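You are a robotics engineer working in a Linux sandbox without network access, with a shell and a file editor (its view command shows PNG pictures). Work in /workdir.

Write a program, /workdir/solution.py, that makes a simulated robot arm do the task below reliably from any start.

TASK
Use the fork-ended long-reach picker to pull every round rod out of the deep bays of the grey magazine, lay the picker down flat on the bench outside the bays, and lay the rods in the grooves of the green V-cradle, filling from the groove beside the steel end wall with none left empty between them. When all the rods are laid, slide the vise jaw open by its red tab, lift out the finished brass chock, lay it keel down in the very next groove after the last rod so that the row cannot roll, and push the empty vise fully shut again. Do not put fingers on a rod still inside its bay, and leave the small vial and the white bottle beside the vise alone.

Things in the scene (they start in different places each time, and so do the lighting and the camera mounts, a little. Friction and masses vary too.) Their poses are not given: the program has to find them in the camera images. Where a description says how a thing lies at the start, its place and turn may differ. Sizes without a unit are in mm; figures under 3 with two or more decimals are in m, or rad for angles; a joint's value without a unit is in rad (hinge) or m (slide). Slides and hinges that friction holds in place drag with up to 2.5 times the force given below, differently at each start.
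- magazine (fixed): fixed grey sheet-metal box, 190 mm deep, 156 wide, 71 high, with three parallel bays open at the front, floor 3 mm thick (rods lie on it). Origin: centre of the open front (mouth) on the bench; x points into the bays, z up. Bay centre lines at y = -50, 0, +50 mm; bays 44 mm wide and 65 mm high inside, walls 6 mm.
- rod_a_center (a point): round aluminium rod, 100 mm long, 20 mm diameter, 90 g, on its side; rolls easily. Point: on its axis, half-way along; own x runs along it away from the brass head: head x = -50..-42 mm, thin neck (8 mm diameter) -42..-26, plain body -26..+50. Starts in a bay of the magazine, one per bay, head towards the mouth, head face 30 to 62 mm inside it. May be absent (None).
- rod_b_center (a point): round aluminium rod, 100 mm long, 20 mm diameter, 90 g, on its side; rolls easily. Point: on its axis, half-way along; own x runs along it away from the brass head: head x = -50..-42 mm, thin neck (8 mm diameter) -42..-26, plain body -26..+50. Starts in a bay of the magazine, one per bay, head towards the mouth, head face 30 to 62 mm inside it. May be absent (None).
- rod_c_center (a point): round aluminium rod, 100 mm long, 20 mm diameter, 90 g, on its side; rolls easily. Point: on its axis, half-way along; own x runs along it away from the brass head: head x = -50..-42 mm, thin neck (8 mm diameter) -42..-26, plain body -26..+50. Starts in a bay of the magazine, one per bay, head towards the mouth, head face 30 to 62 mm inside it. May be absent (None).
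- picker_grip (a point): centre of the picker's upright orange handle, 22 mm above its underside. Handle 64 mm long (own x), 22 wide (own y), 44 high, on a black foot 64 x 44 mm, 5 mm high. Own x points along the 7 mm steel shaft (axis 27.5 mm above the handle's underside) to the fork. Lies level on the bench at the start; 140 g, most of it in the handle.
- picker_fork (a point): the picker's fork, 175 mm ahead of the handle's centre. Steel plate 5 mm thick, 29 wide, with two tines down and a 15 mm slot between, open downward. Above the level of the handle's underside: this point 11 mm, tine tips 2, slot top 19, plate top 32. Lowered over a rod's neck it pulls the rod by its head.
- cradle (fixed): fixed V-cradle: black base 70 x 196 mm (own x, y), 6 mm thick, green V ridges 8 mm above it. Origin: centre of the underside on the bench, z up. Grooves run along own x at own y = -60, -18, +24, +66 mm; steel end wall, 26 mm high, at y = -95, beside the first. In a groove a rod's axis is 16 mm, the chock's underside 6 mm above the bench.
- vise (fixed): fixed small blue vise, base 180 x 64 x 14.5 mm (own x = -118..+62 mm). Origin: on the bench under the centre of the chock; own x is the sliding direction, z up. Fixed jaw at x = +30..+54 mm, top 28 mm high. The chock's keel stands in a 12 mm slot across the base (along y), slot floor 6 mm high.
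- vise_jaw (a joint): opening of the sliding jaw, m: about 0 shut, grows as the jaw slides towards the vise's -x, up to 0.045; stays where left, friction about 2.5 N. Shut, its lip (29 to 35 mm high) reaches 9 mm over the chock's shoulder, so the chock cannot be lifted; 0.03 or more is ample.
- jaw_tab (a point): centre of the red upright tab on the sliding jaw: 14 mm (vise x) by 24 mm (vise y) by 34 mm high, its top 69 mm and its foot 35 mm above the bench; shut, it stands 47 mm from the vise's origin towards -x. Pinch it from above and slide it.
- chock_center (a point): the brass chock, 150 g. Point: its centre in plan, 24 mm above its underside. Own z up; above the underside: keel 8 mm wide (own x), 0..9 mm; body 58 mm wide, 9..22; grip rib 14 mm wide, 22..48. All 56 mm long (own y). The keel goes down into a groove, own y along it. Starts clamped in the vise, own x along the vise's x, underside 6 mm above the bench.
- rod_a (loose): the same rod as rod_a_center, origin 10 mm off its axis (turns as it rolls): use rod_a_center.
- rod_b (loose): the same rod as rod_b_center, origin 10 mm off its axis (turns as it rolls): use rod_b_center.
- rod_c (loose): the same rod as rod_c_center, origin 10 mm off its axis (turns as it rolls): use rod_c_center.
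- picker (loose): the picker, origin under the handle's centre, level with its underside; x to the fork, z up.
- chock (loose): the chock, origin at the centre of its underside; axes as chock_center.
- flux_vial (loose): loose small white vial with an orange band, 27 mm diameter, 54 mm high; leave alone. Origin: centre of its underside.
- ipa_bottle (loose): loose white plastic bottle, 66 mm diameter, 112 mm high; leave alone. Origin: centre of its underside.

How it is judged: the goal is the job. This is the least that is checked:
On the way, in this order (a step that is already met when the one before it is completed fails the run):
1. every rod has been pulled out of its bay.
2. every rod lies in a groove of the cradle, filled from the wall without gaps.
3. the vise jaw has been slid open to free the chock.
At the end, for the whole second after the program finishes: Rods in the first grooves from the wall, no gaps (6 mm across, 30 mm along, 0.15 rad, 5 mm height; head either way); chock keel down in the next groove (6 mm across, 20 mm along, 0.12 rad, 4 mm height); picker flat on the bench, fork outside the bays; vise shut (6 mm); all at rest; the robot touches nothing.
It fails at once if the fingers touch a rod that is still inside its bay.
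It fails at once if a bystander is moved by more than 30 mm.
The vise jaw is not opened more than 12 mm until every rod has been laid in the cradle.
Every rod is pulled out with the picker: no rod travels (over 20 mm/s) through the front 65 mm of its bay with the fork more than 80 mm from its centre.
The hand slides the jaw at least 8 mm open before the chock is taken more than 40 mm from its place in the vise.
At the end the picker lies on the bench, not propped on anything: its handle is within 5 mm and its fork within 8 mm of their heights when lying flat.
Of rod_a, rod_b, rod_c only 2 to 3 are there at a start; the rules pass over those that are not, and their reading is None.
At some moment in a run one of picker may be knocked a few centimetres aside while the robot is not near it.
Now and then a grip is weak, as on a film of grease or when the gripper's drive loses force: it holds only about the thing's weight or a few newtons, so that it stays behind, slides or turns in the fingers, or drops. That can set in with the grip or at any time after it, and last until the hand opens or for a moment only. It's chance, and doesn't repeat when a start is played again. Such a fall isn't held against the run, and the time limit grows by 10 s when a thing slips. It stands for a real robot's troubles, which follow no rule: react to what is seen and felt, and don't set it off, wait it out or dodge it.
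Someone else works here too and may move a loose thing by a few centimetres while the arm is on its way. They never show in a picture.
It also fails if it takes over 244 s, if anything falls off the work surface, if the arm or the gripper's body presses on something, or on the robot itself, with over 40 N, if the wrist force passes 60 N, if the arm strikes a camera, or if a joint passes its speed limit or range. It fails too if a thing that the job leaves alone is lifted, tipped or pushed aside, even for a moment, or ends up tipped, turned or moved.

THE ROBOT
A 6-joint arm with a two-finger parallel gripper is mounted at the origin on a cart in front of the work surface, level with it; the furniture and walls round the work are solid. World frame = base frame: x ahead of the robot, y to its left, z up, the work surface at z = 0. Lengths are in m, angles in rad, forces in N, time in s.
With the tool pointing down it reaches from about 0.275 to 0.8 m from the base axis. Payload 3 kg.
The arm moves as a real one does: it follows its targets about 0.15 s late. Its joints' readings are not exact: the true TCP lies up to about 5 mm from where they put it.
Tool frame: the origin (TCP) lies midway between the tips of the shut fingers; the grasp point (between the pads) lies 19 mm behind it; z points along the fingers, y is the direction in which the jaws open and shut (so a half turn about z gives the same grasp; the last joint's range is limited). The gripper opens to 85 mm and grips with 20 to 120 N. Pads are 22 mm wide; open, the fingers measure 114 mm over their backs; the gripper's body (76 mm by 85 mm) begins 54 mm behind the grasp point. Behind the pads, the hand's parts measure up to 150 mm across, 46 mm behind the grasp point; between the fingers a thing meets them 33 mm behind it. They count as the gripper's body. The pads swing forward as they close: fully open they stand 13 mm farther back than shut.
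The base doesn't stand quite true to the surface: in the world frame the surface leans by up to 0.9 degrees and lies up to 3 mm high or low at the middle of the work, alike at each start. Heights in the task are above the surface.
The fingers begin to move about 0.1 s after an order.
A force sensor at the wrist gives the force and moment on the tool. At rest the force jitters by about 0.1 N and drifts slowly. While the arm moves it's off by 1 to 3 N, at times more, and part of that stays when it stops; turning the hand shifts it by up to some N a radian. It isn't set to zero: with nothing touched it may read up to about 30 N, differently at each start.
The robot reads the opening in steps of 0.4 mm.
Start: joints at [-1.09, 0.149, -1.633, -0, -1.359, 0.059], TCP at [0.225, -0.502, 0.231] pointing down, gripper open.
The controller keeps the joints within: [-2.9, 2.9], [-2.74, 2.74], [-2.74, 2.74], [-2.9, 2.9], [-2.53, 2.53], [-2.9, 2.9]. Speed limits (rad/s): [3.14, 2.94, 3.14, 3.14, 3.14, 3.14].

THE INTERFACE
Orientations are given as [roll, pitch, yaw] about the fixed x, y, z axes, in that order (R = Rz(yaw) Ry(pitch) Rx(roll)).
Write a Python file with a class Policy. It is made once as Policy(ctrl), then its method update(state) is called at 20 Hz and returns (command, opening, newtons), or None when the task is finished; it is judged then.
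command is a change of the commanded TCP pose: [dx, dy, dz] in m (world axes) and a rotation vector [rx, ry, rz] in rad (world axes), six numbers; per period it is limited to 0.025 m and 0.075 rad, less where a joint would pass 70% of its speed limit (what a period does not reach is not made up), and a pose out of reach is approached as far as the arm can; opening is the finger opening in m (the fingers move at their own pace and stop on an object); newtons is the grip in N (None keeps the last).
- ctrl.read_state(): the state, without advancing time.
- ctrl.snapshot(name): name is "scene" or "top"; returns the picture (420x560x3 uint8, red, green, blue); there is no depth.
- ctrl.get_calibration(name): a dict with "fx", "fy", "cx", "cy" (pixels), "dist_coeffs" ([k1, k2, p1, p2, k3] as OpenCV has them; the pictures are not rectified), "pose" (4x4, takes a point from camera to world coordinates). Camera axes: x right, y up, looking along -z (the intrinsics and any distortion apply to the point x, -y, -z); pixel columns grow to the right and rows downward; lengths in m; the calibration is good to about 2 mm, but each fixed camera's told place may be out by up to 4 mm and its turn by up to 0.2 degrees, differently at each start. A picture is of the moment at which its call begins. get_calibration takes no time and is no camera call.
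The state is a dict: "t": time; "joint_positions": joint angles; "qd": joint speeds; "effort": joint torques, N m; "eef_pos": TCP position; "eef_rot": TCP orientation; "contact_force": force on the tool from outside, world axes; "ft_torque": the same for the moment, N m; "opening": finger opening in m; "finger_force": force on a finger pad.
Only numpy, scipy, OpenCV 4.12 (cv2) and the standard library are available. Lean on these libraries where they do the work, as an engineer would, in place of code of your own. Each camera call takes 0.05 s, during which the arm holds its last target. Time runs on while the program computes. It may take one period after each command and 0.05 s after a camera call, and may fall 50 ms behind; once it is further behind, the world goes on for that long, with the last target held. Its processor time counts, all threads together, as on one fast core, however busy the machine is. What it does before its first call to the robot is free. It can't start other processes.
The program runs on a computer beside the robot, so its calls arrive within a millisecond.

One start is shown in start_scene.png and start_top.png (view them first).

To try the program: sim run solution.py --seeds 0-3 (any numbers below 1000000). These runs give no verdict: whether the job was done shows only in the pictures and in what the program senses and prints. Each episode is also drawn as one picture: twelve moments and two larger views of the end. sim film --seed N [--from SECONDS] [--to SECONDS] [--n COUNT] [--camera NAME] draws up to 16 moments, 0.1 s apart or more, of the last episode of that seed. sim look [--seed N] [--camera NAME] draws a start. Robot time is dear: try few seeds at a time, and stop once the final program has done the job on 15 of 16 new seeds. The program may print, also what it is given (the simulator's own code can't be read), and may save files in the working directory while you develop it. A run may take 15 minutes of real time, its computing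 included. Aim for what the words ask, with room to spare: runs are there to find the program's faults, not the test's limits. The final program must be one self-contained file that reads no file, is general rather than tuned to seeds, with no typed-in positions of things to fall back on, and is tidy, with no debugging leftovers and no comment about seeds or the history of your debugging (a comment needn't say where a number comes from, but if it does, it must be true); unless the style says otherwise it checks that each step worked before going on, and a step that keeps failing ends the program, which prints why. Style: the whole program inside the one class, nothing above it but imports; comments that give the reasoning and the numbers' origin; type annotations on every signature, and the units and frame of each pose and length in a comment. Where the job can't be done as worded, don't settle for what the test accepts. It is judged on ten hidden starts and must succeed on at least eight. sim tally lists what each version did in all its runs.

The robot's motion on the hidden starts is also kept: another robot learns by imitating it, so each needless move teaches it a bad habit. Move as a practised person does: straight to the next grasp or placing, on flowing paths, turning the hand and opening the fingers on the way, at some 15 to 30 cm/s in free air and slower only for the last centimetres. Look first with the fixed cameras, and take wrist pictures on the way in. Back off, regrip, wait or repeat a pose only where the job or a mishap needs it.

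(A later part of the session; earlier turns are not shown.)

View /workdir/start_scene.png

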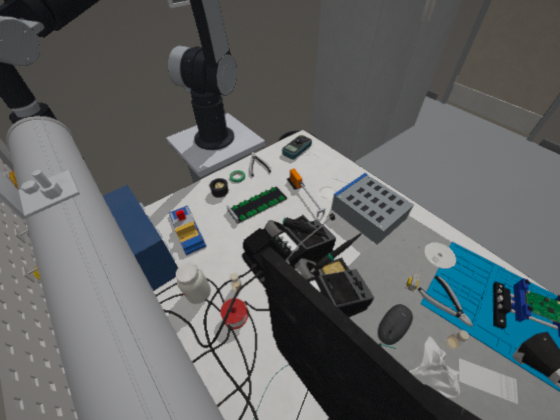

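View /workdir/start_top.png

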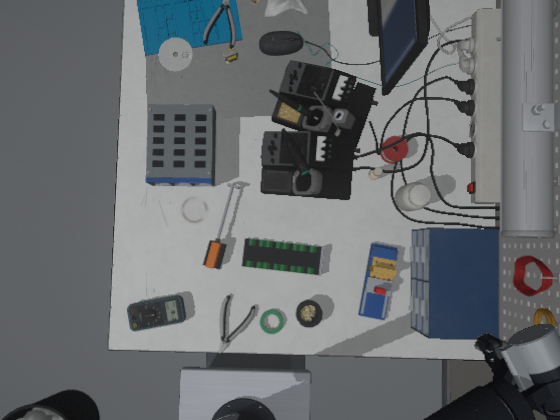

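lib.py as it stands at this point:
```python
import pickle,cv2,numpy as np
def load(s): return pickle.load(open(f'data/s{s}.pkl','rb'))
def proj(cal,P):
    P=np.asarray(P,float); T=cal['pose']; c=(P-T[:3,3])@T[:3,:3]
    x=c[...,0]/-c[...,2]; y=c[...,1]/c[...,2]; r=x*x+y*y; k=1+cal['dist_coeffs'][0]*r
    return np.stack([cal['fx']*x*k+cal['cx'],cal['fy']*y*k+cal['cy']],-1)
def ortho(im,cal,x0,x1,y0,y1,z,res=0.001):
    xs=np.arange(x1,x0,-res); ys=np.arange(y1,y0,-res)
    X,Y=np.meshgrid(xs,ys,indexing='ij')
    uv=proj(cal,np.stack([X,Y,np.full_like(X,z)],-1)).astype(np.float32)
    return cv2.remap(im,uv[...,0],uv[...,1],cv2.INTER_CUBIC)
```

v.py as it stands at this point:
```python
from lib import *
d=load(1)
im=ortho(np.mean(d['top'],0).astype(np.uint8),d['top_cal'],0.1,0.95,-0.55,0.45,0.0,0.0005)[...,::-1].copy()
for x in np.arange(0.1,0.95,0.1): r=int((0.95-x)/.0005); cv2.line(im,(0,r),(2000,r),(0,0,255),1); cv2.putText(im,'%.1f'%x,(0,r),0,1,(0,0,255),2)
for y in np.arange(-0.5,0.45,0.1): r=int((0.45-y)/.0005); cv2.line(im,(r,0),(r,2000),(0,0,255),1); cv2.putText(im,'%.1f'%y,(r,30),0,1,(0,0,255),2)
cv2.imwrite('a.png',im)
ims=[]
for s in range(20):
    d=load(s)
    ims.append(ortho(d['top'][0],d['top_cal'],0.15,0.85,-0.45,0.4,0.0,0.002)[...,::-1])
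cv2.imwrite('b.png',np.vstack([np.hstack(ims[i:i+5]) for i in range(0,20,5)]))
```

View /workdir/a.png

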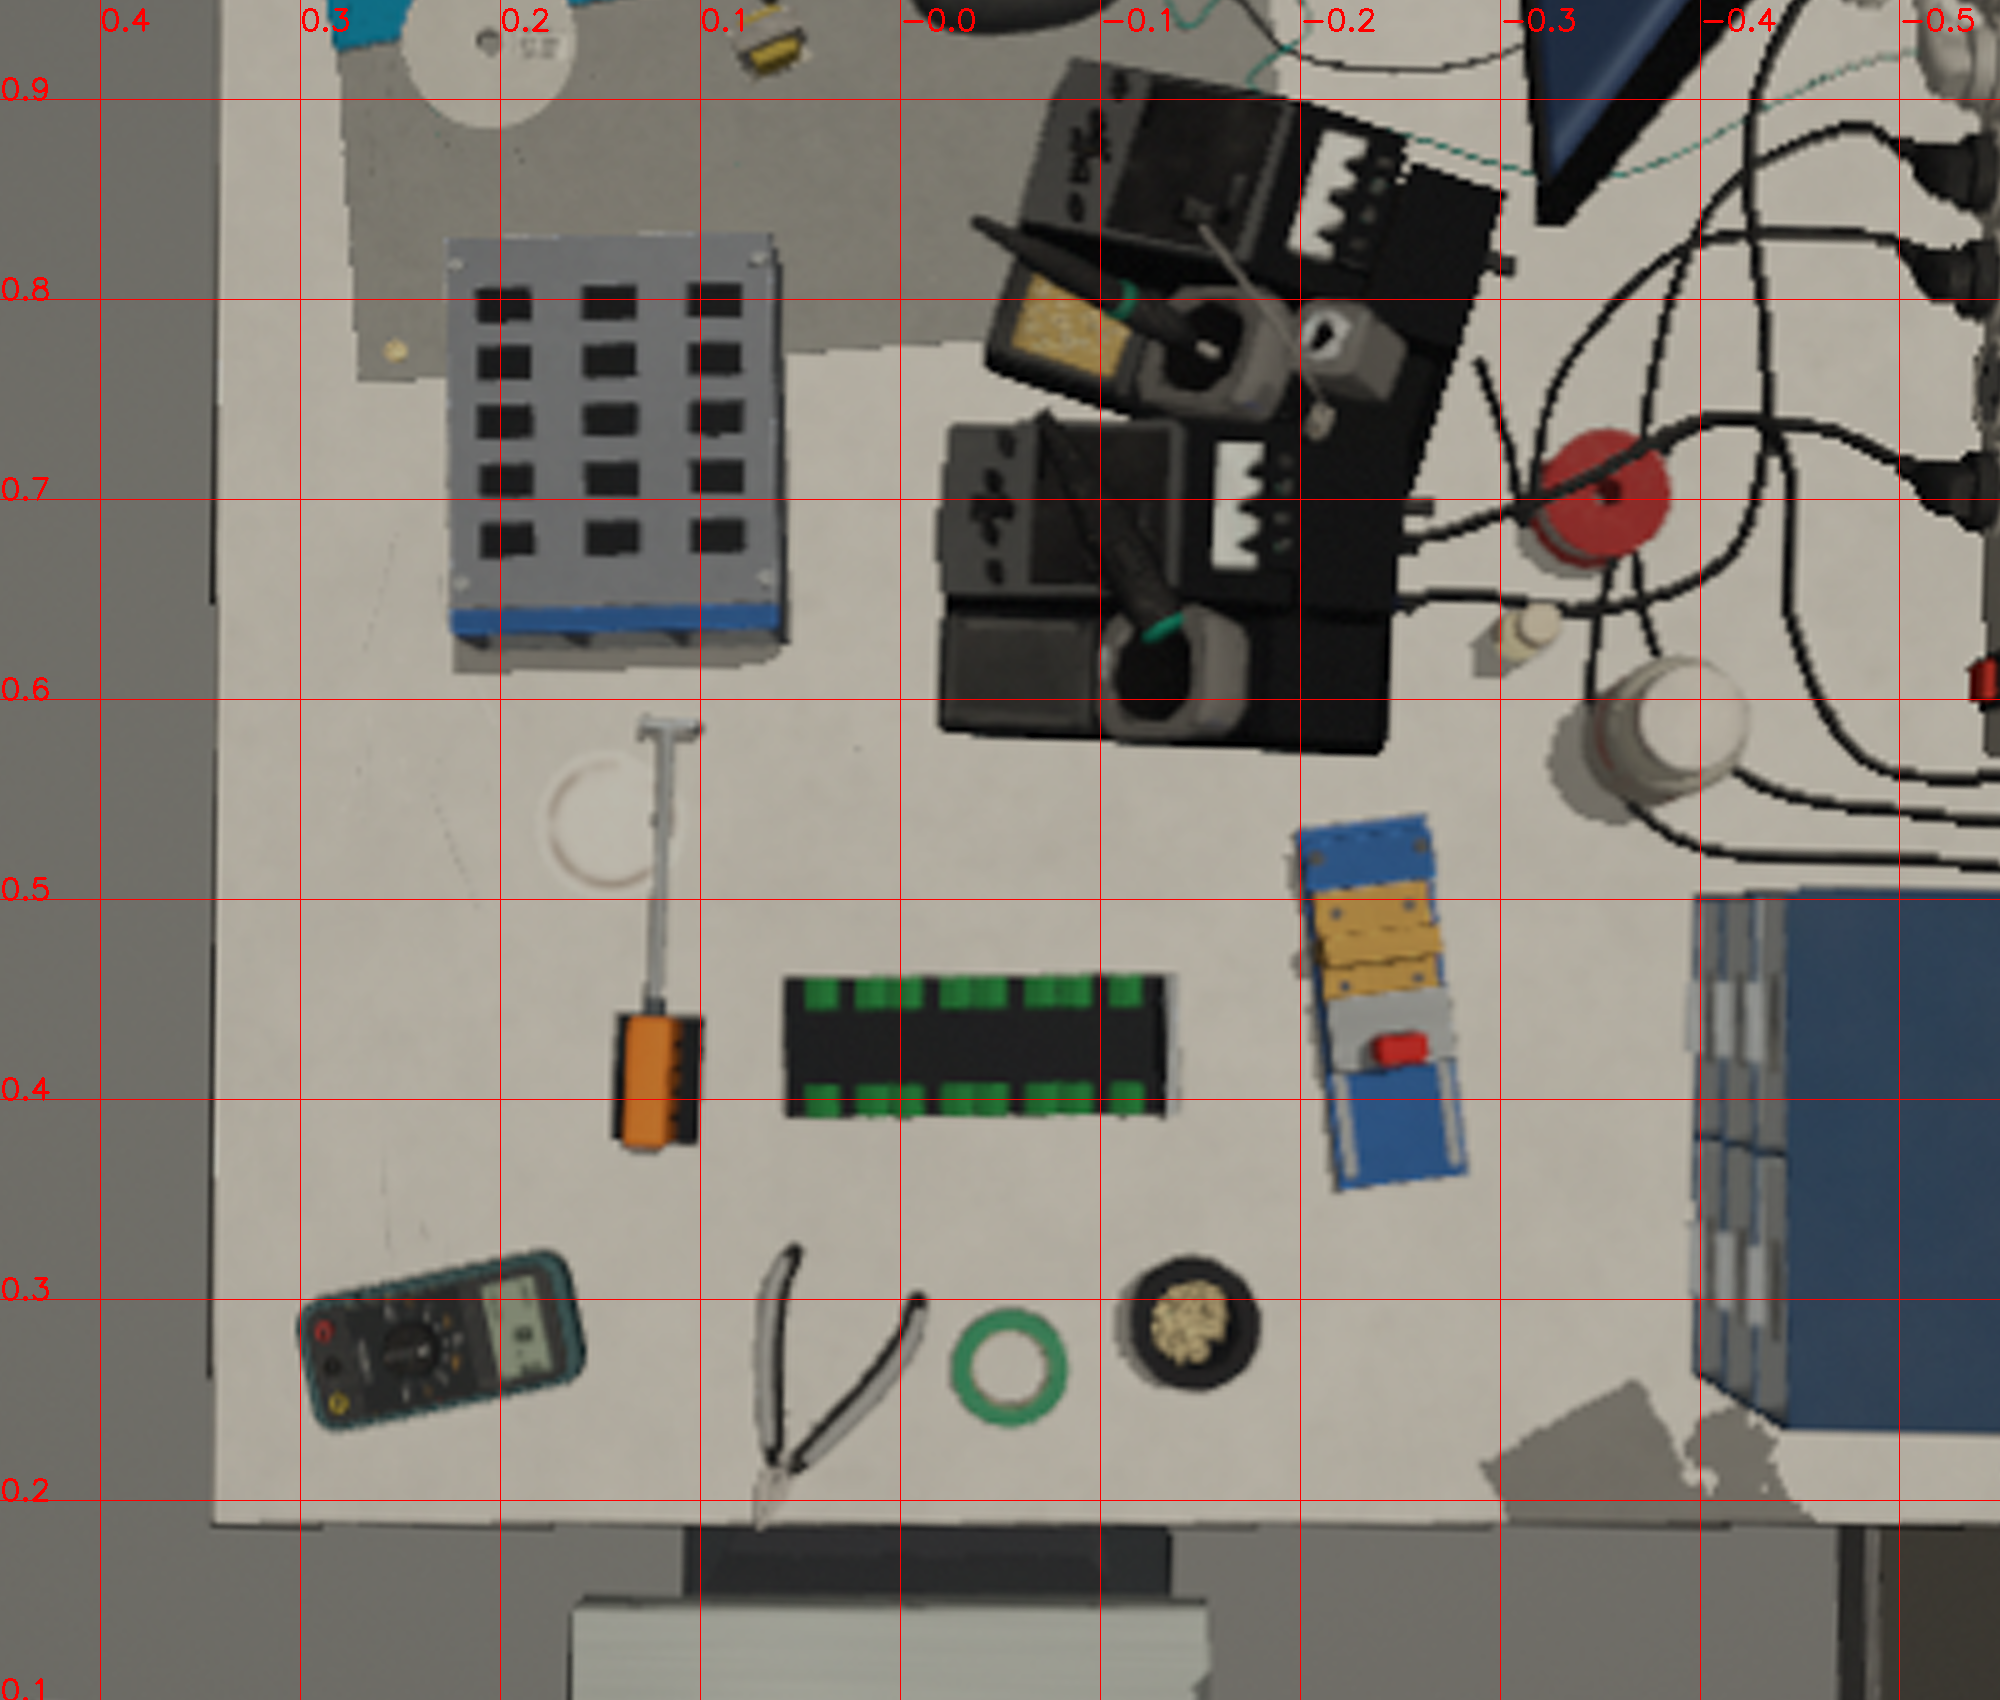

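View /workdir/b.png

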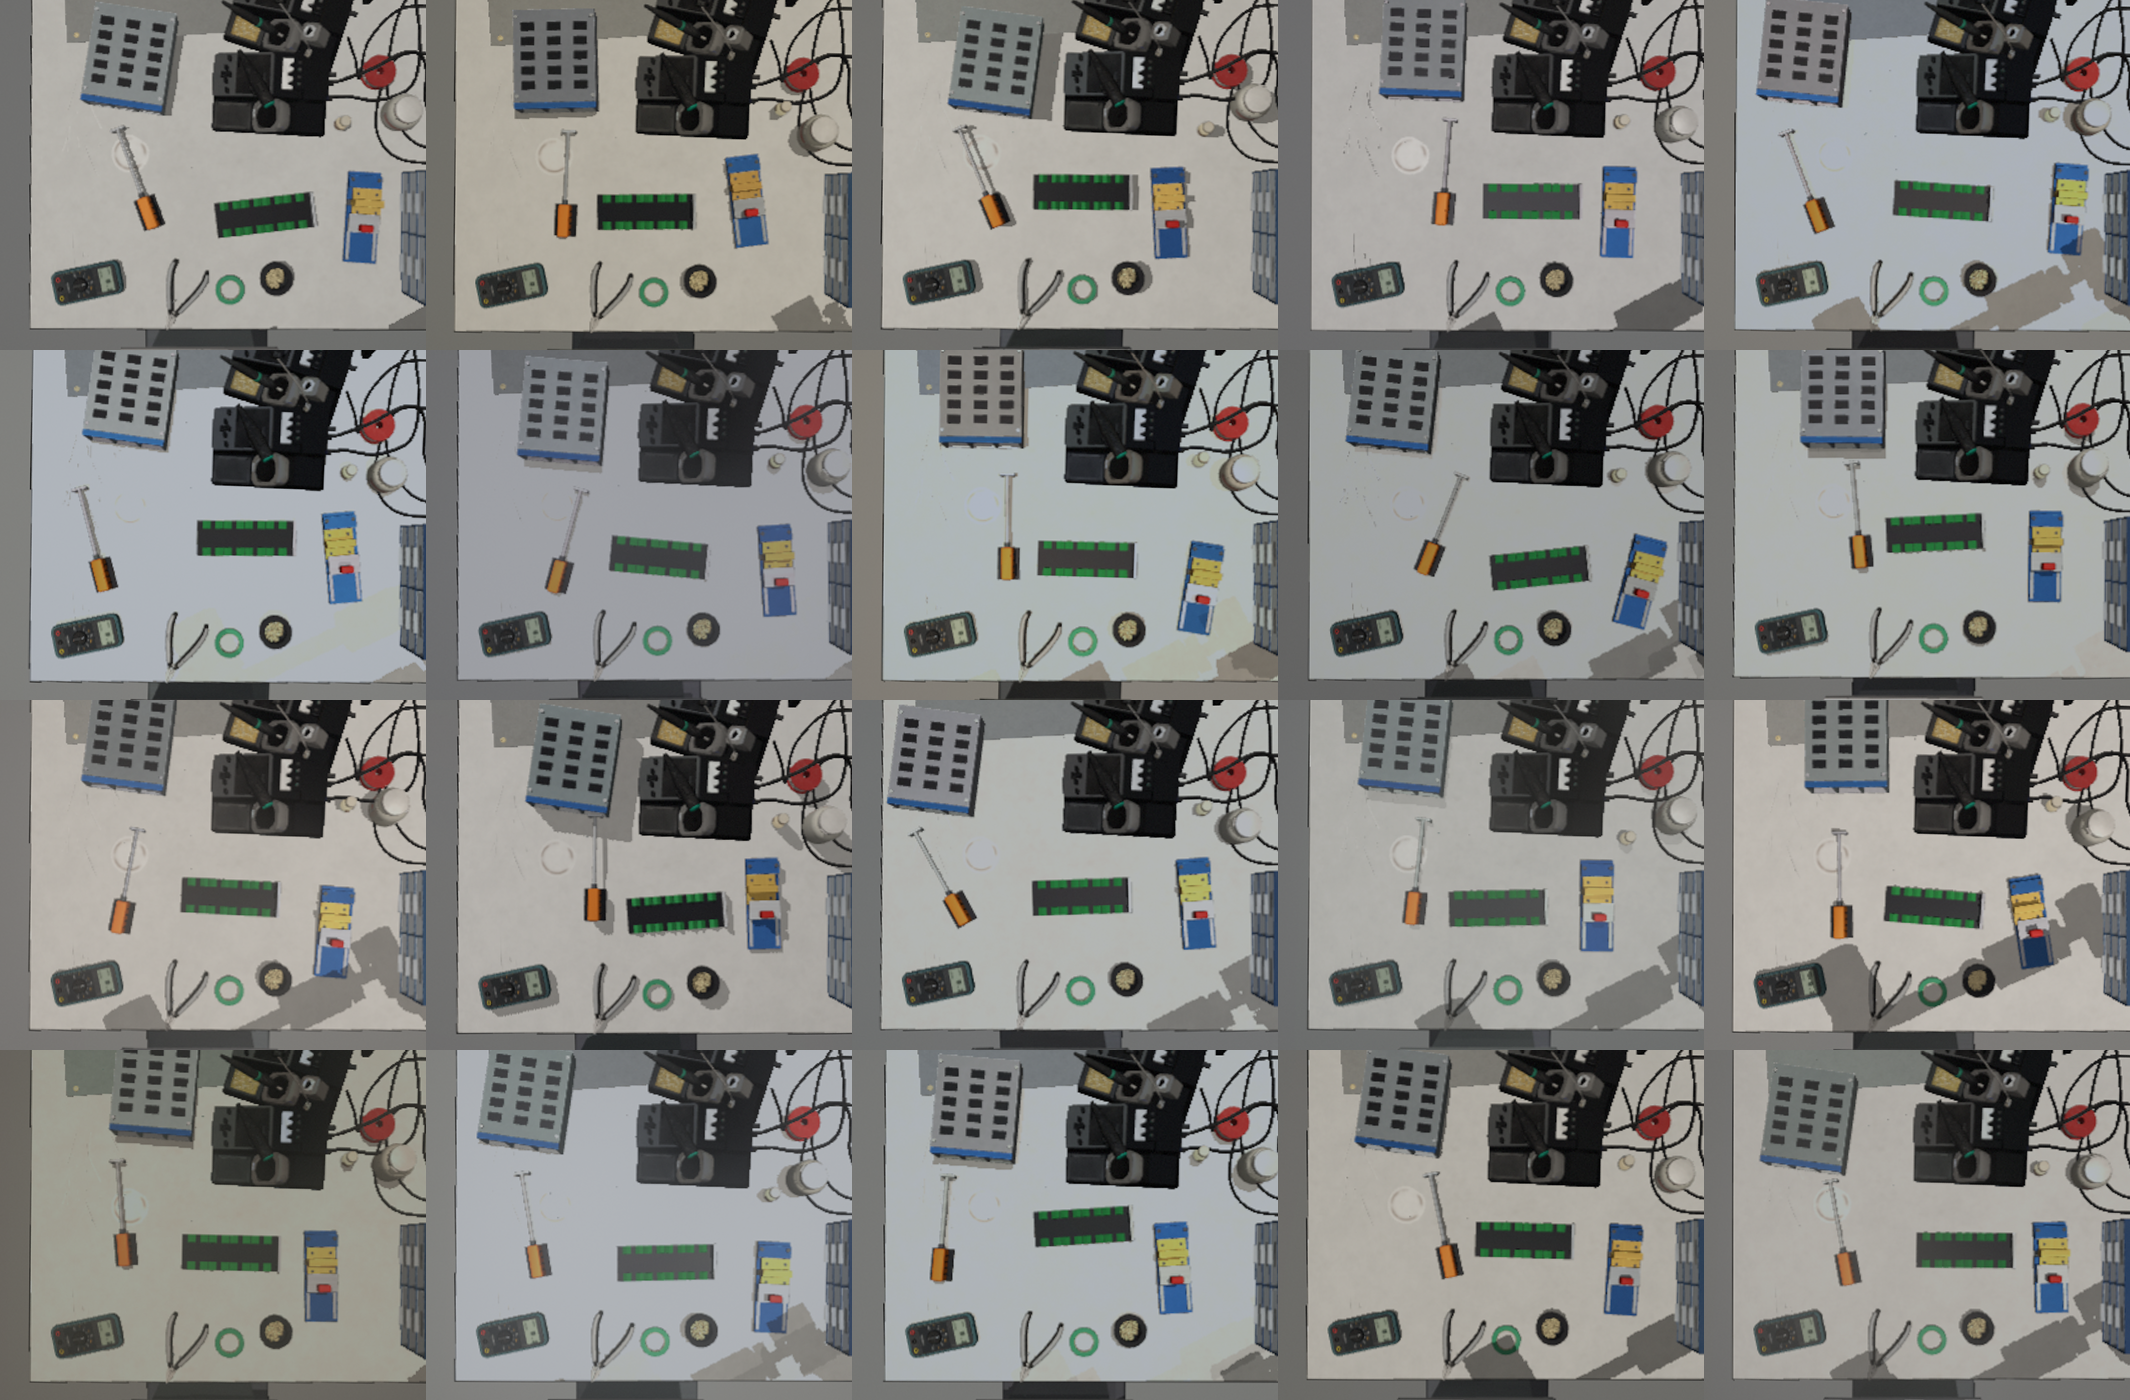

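```bash
cd /workdir; cat > v.py <<'E'
from lib import *
np.set_printoptions(precision=1,suppress=True,linewidth=200)
for cam in('top','scene'):
  out=[]
  for s in range(20):
    d=load(s)
    im=np.mean(d[cam],0).astype(np.float32)
    o=ortho(im,d[cam+'_cal'],0.22,0.31,-0.1,-0.01,0.008,0.0005)
    g=(o[...,1]-o[...,0])/o.sum(2); w=np.clip(g-0.06,0,0.1)
    yy,xx=np.indices(w.shape); out.append([310-0.5*(w*yy).sum()/w.sum(),-10-0.5*(w*xx).sum()/w.sum()])
  out=np.array(out); print(cam,out.mean(0),out.std(0)); print((out-out.mean(0)).T)
ims=[]
for s in range(8):
    d=load(s)
    a=ortho(np.mean(d['top'],0).astype(np.uint8),d['top_cal'],0.33,0.63,-0.35,0.28,0.0,0.0006)[...,::-1]
    ims.append(a)
cv2.imwrite('a.png',np.vstack([np.hstack(ims[i:i+2]) for i in range(0,8,2)]))
E
python3 v.py
```

View /workdir/a.png

```text
top [269.9 -58.6] [2.6 2.5]
[[ 3.  -2.2  3.  -0.1 -0.2 -3.6  0.4 -1.3  1.8  5.2  0.8 -6.   0.4  1.8 -1.2 -3.4 -1.3 -2.1  2.3  2.6]
 [-0.6  3.9 -0.7 -5.1 -0.4  0.9 -3.4 -1.6 -1.4  0.9  1.6 -2.6  2.4 -0.5  2.8  0.5  1.3 -4.4  2.9  3.5]]
scene [270.4 -58.9] [4.2 2.2]
[[-7.4  4.3  0.9  2.9  0.1 -6.6  0.2  4.3 -2.3 -3.6  0.4 -4.4 -1.3 -1.4  8.3 -0.6 -0.3  3.7  7.9 -5.2]
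 [ 4.  -2.6 -0.  -3.3 -1.7 -1.6 -1.2 -1.5  1.6  1.9  3.8 -2.2  2.   1.2  2.5 -0.1  0.1  1.9 -3.3 -1.4]]
```

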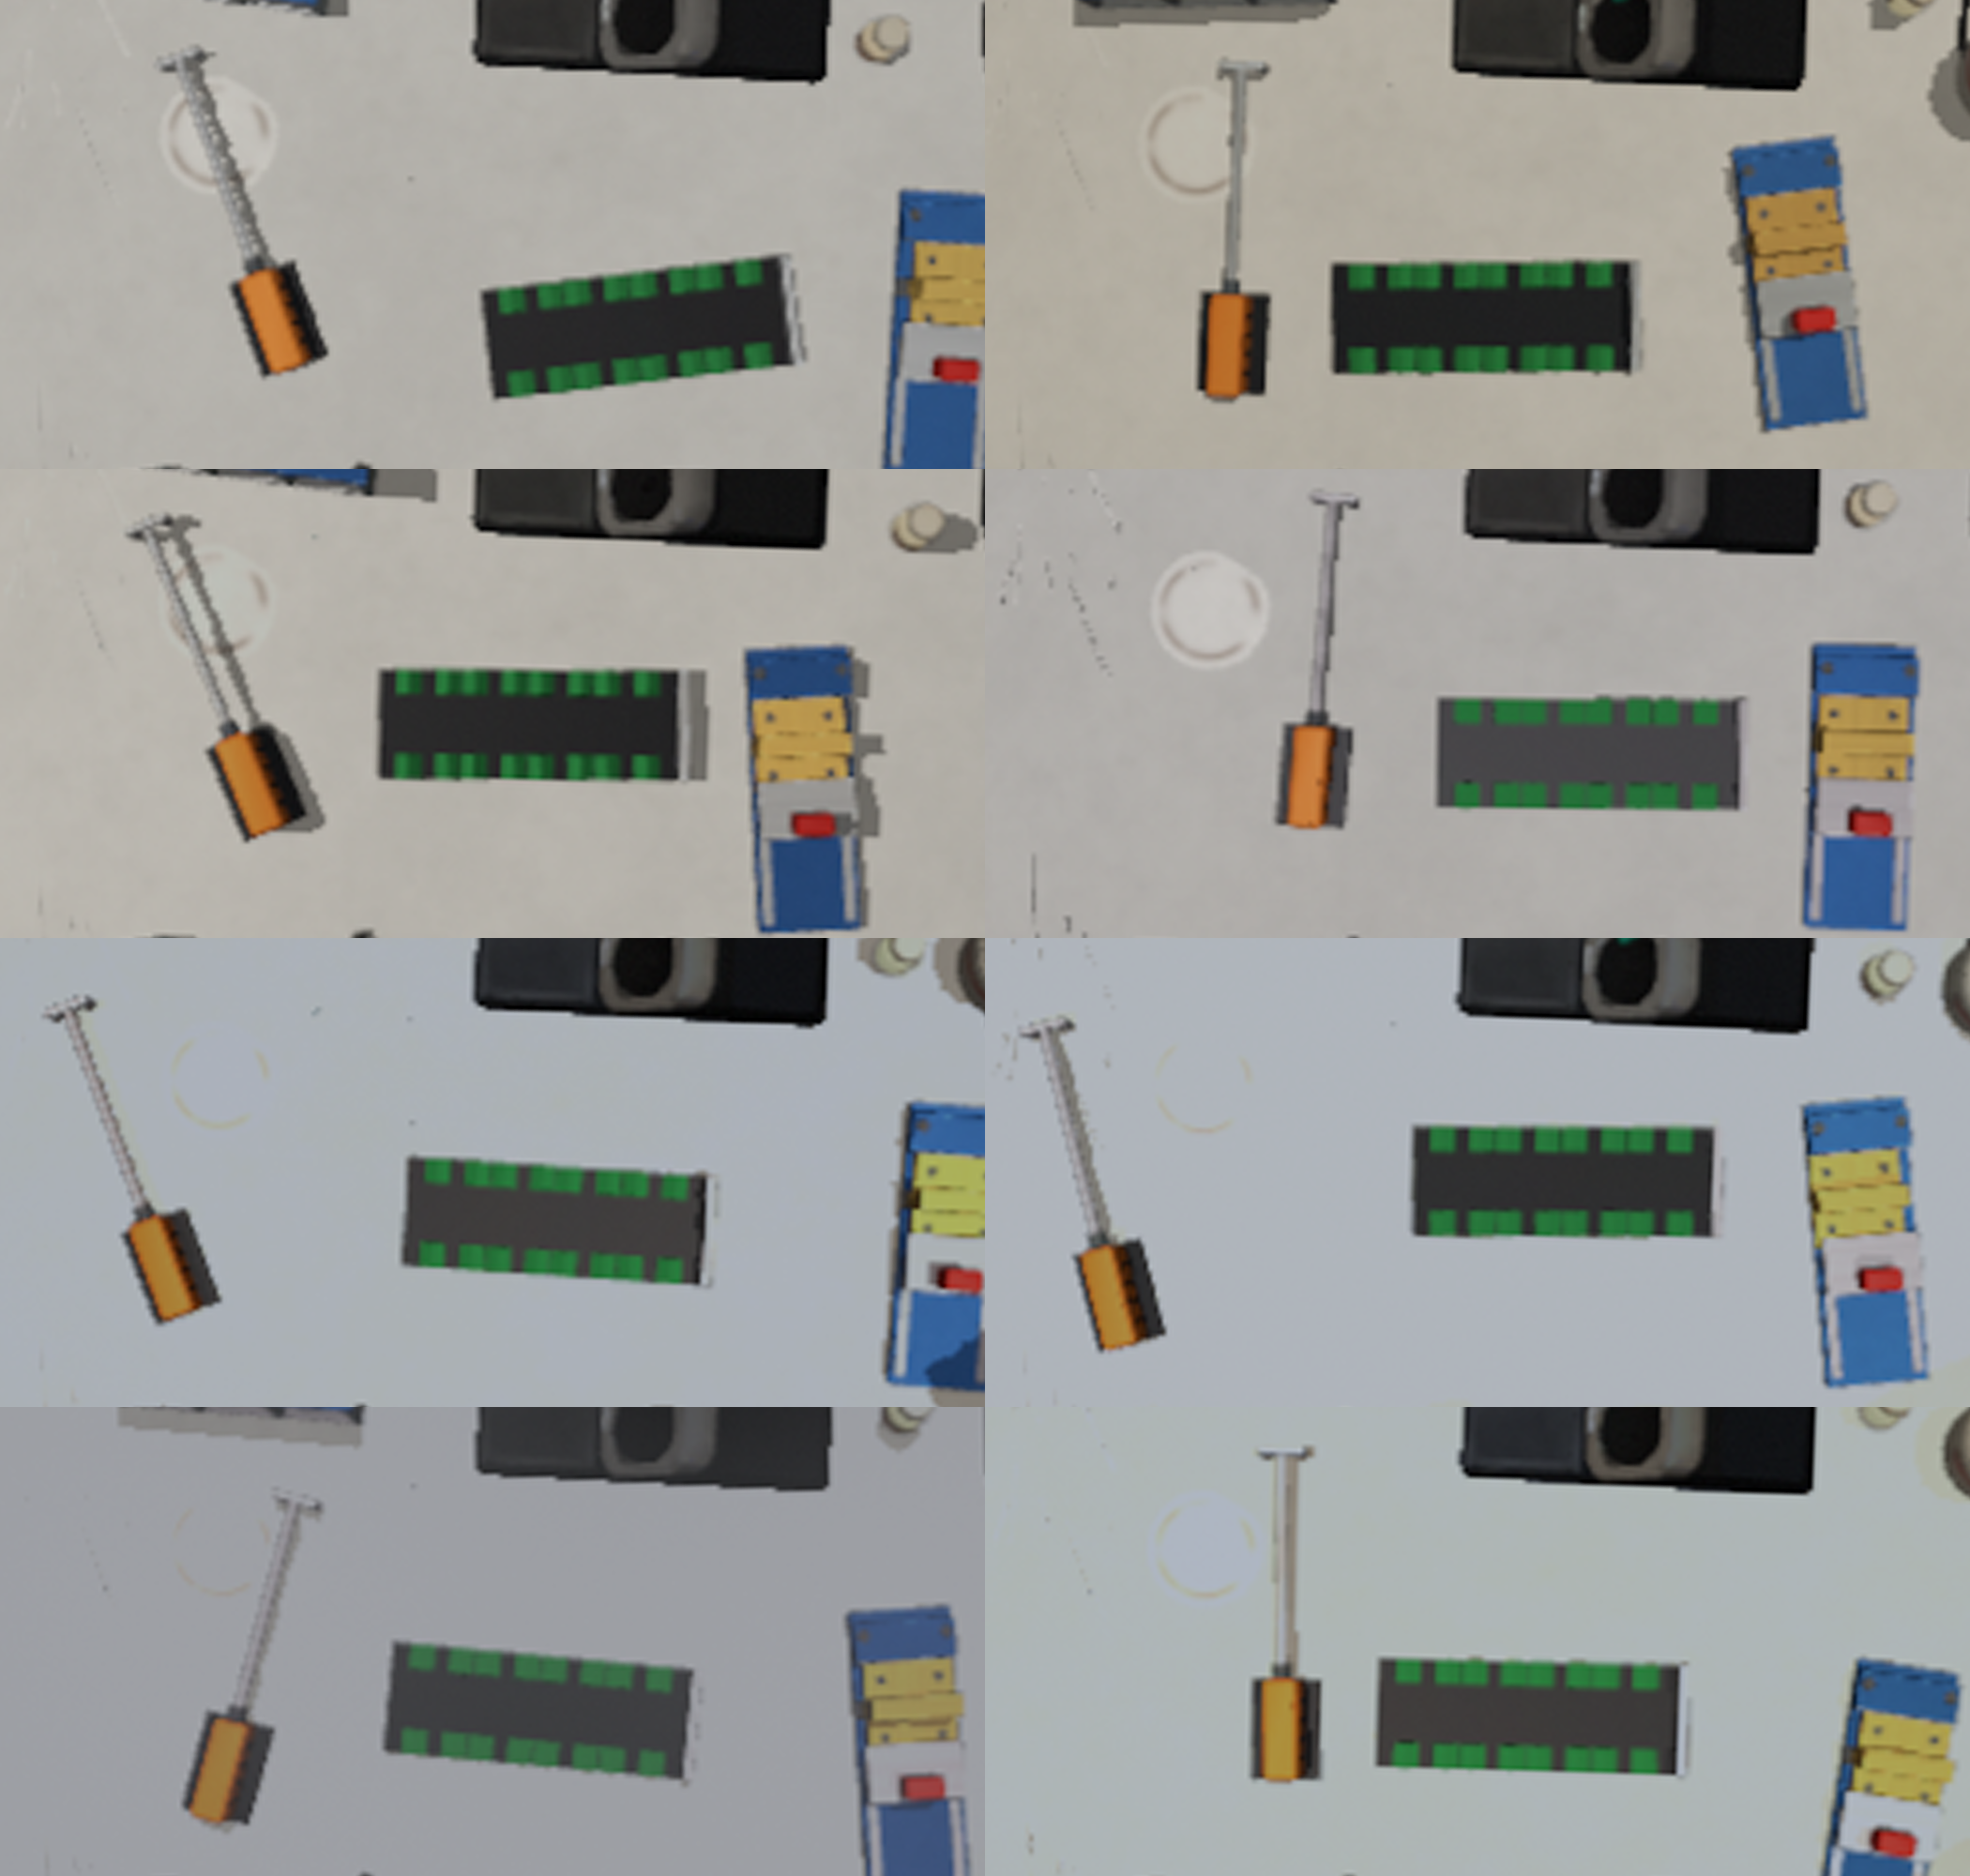

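```bash
cd /workdir; cat > touch.py <<'E'
import numpy as np, pickle, time
from scipy.spatial.transform import Rotation as Ro
class Policy:
    def __init__(s, ctrl):
        s.c=ctrl; s.st=ctrl.read_state(); s.log=[]; s.pics=[]
        s.p=s.st['eef_pos'].copy(); s.R=Ro.from_euler('xyz',s.st['eef_rot']); s.yaw=s.st['eef_rot'][2]; s.g=s.run(); s.op=0.085; s.tag=''
    def step(s,p,yaw):
        R=Ro.from_euler('xyz',[np.pi,0,yaw]); c=np.r_[p-s.p,(R*s.R.inv()).as_rotvec()]; s.p=np.array(p); s.R=R; s.yaw=yaw
        yield c,s.op,40
    def move(s,p,yaw,v=0.2):
        p0=s.p.copy(); y0=s.yaw; p=np.array(p); n=int(max(np.linalg.norm(p-p0)/v,0.5)/0.05)
        for i in range(1,n+1):
            u=i/n; u=u*u*(3-2*u); yield from s.step(p0+u*(p-p0),y0+u*(yaw-y0))
    def wait(s,n):
        for i in range(n): yield from s.step(s.p,s.yaw)
    def run(s):
        s.op=0
        yield from s.move([0.30,-0.25,0.23],0)
        for x,y in [(0.30,-0.25),(0.52,-0.1),(0.52,0.04),(0.58,0.3),(0.38,0.3),(0.35,0.0)]:
            s.tag='go'
            yield from s.move([x,y,0.1],0); yield from s.move([x,y,0.014],0); s.tag='rest'; yield from s.wait(10)
            f0=s.st['contact_force'].copy(); e=s.st['eef_pos']-s.p
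            s.tag='down'
            while s.st['contact_force'][2]-f0[2]<5 and s.p[2]>-0.02: yield from s.step(s.p-[0,0,0.0007],0)
            z=s.st['eef_pos'][2]; s.tag='hold'; yield from s.wait(8)
            print(x,y,'z',round(z*1e3,2),round(s.st['eef_pos'][2]*1e3,2),'cmd',round(s.p[2]*1e3,2),'F',(s.st['contact_force']-f0).round(1),'err',(e*1e3).round(2))
            s.pics.append((s.st,{n:(s.c.snapshot(n),s.c.get_calibration(n)) for n in('top','scene')}))
            s.tag='up'; yield from s.move([x,y,0.1],0)
    def update(s,st):
        s.st=st; s.log.append((st,s.p.copy(),s.tag))
        r=next(s.g,None)
        if r is None: pickle.dump((s.log,s.pics),open('/workdir/data/touch_%d.pkl'%time.time_ns(),'wb'))
        return r
E
time sim run touch.py --seeds 1-3
```

```text
seed 1: stopped at 25.34 s: the force at the wrist passed 60 N (25.34 s)
  peaks (forces smoothed over 0.04 s; joint_speed as a share of its limit): {'wrist_N': 60.06, 'joint_speed': 0.26}
  printed:
    0.3 -0.25 z 4.1 3.98 cmd 1.4 F [-6.4  6.6 57.8] err [ 0.79 -0.77  1.74]
    0.52 -0.1 z 0.76 0.74 cmd -2.1 F [-5.4  5.3 32.2] err [0.61 0.03 1.13]
    0.52 0.04 z 0.63 0.6 cmd -2.1 F [-7.4  6.2 32.6] err [ 1.3  -0.07  2.25]
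    0.58 0.3 z -0.57 -0.58 cmd -3.5 F [-4.8 -0.9 22.2] err [0.23 0.26 0.95]
    0.38 0.3 z 2.29 2.24 cmd -0.7 F [-6.9 -2.7 47.3] err [0.69 0.37 1.81]
seed 2: stopped at 25.33 s: the force at the wrist passed 60 N (25.33 s)
  peaks (forces smoothed over 0.04 s; joint_speed as a share of its limit): {'wrist_N': 60.19, 'joint_speed': 0.26}; upsets: ['picker was moved 19 mm at 9.8 s']
  printed:
    0.3 -0.25 z 4.1 3.98 cmd 1.4 F [-6.7  6.6 57.9] err [ 0.78 -0.77  1.74]
    0.52 -0.1 z 0.77 0.74 cmd -2.1 F [-5.   7.6 31.7] err [0.6  0.02 1.13]
    0.52 0.04 z 0.65 0.6 cmd -2.1 F [-6.2  0.4 32.8] err [ 1.36 -0.36  2.28]
    0.58 0.3 z -0.57 -0.57 cmd -3.5 F [-4.6 -1.3 21.7] err [0.28 0.16 0.96]
    0.38 0.3 z 2.29 2.24 cmd -0.7 F [-7.  -2.3 46.7] err [0.48 0.54 1.76]
seed 3: stopped at 25.35 s: the force at the wrist passed 60 N (25.35 s)
  peaks (forces smoothed over 0.04 s; joint_speed as a share of its limit): {'wrist_N': 60.05, 'joint_speed': 0.26}; upsets: ['picker was moved 25 mm at 5.5 s']
  printed:
    0.3 -0.25 z 4.1 3.98 cmd 1.4 F [-6.6  6.8 58. ] err [ 0.79 -0.77  1.75]
    0.52 -0.1 z 0.77 0.75 cmd -2.1 F [-5.1  7.1 31.8] err [0.6  0.01 1.13]
    0.52 0.04 z 0.65 0.6 cmd -2.1 F [-6.3  0.5 32.8] err [ 1.35 -0.32  2.28]
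    0.58 0.3 z -0.57 -0.58 cmd -3.5 F [-4.7 -1.4 21.8] err [0.26 0.19 0.95]
    0.38 0.3 z 2.3 2.25 cmd -0.7 F [-7.3 -2.4 46.5] err [0.46 0.54 1.74]
seed 1 drawn, picture: /workdir/pics/film_23_1.png
seed 2 drawn, picture: /workdir/pics/film_23_2.png
seed 3 drawn, picture: /workdir/pics/film_23_3.png
3 run

real	1m2.442s
user	0m0.042s
sys	0m0.022s
```

View /workdir/pics/film_23_2.png

```bash
cd /workdir; ls data | grep touch; sim film --seed 1 --from 4 --to 25 --n 12 --camera top
```

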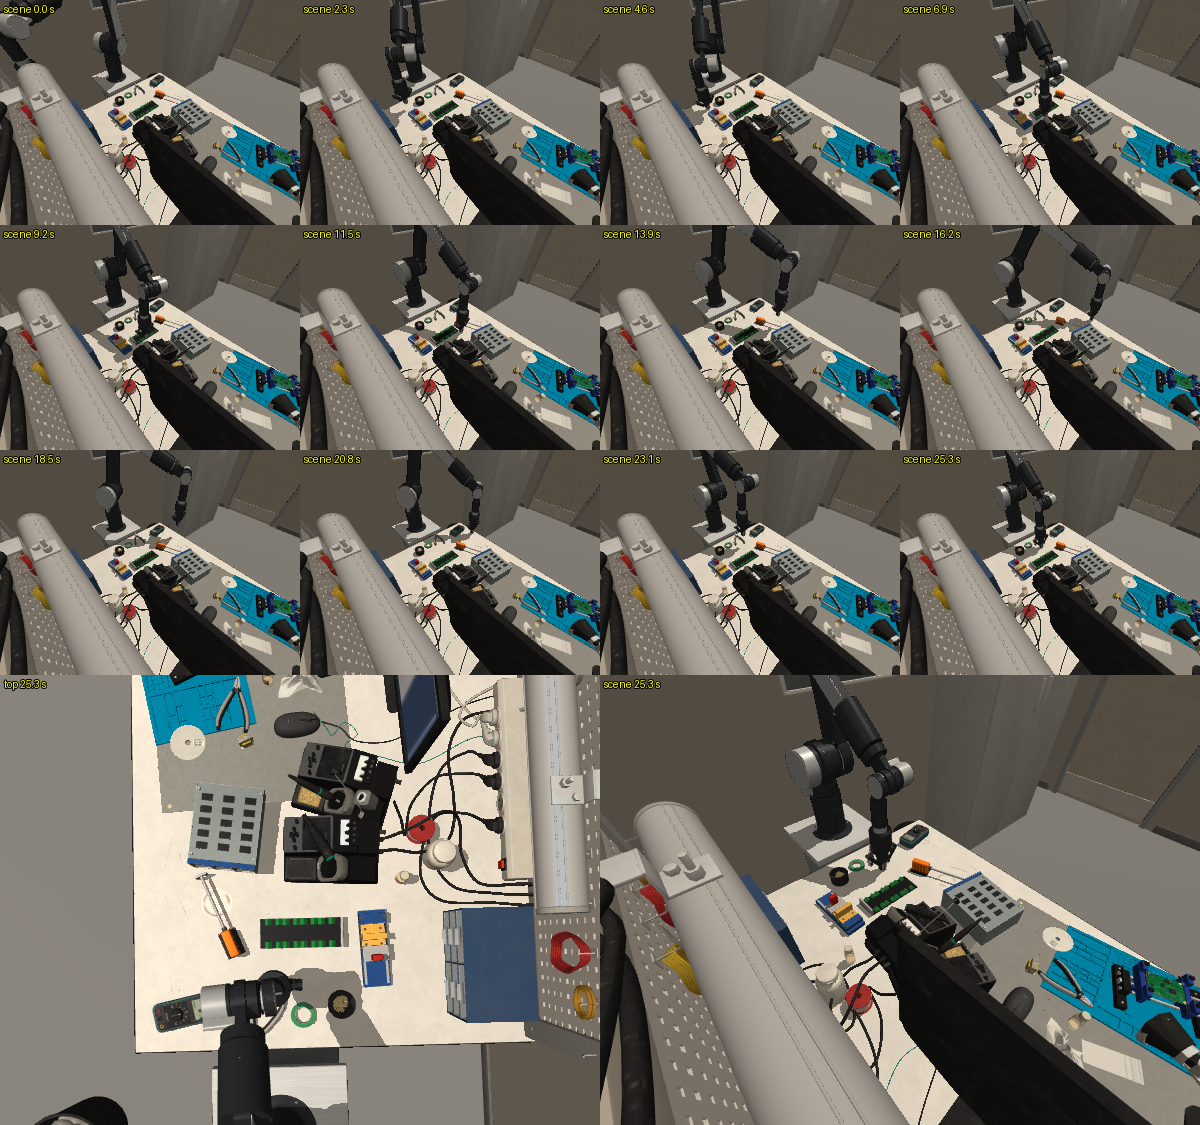

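```text
picture: /workdir/pics/part_0_1.png
```

View /workdir/pics/part_0_1.png

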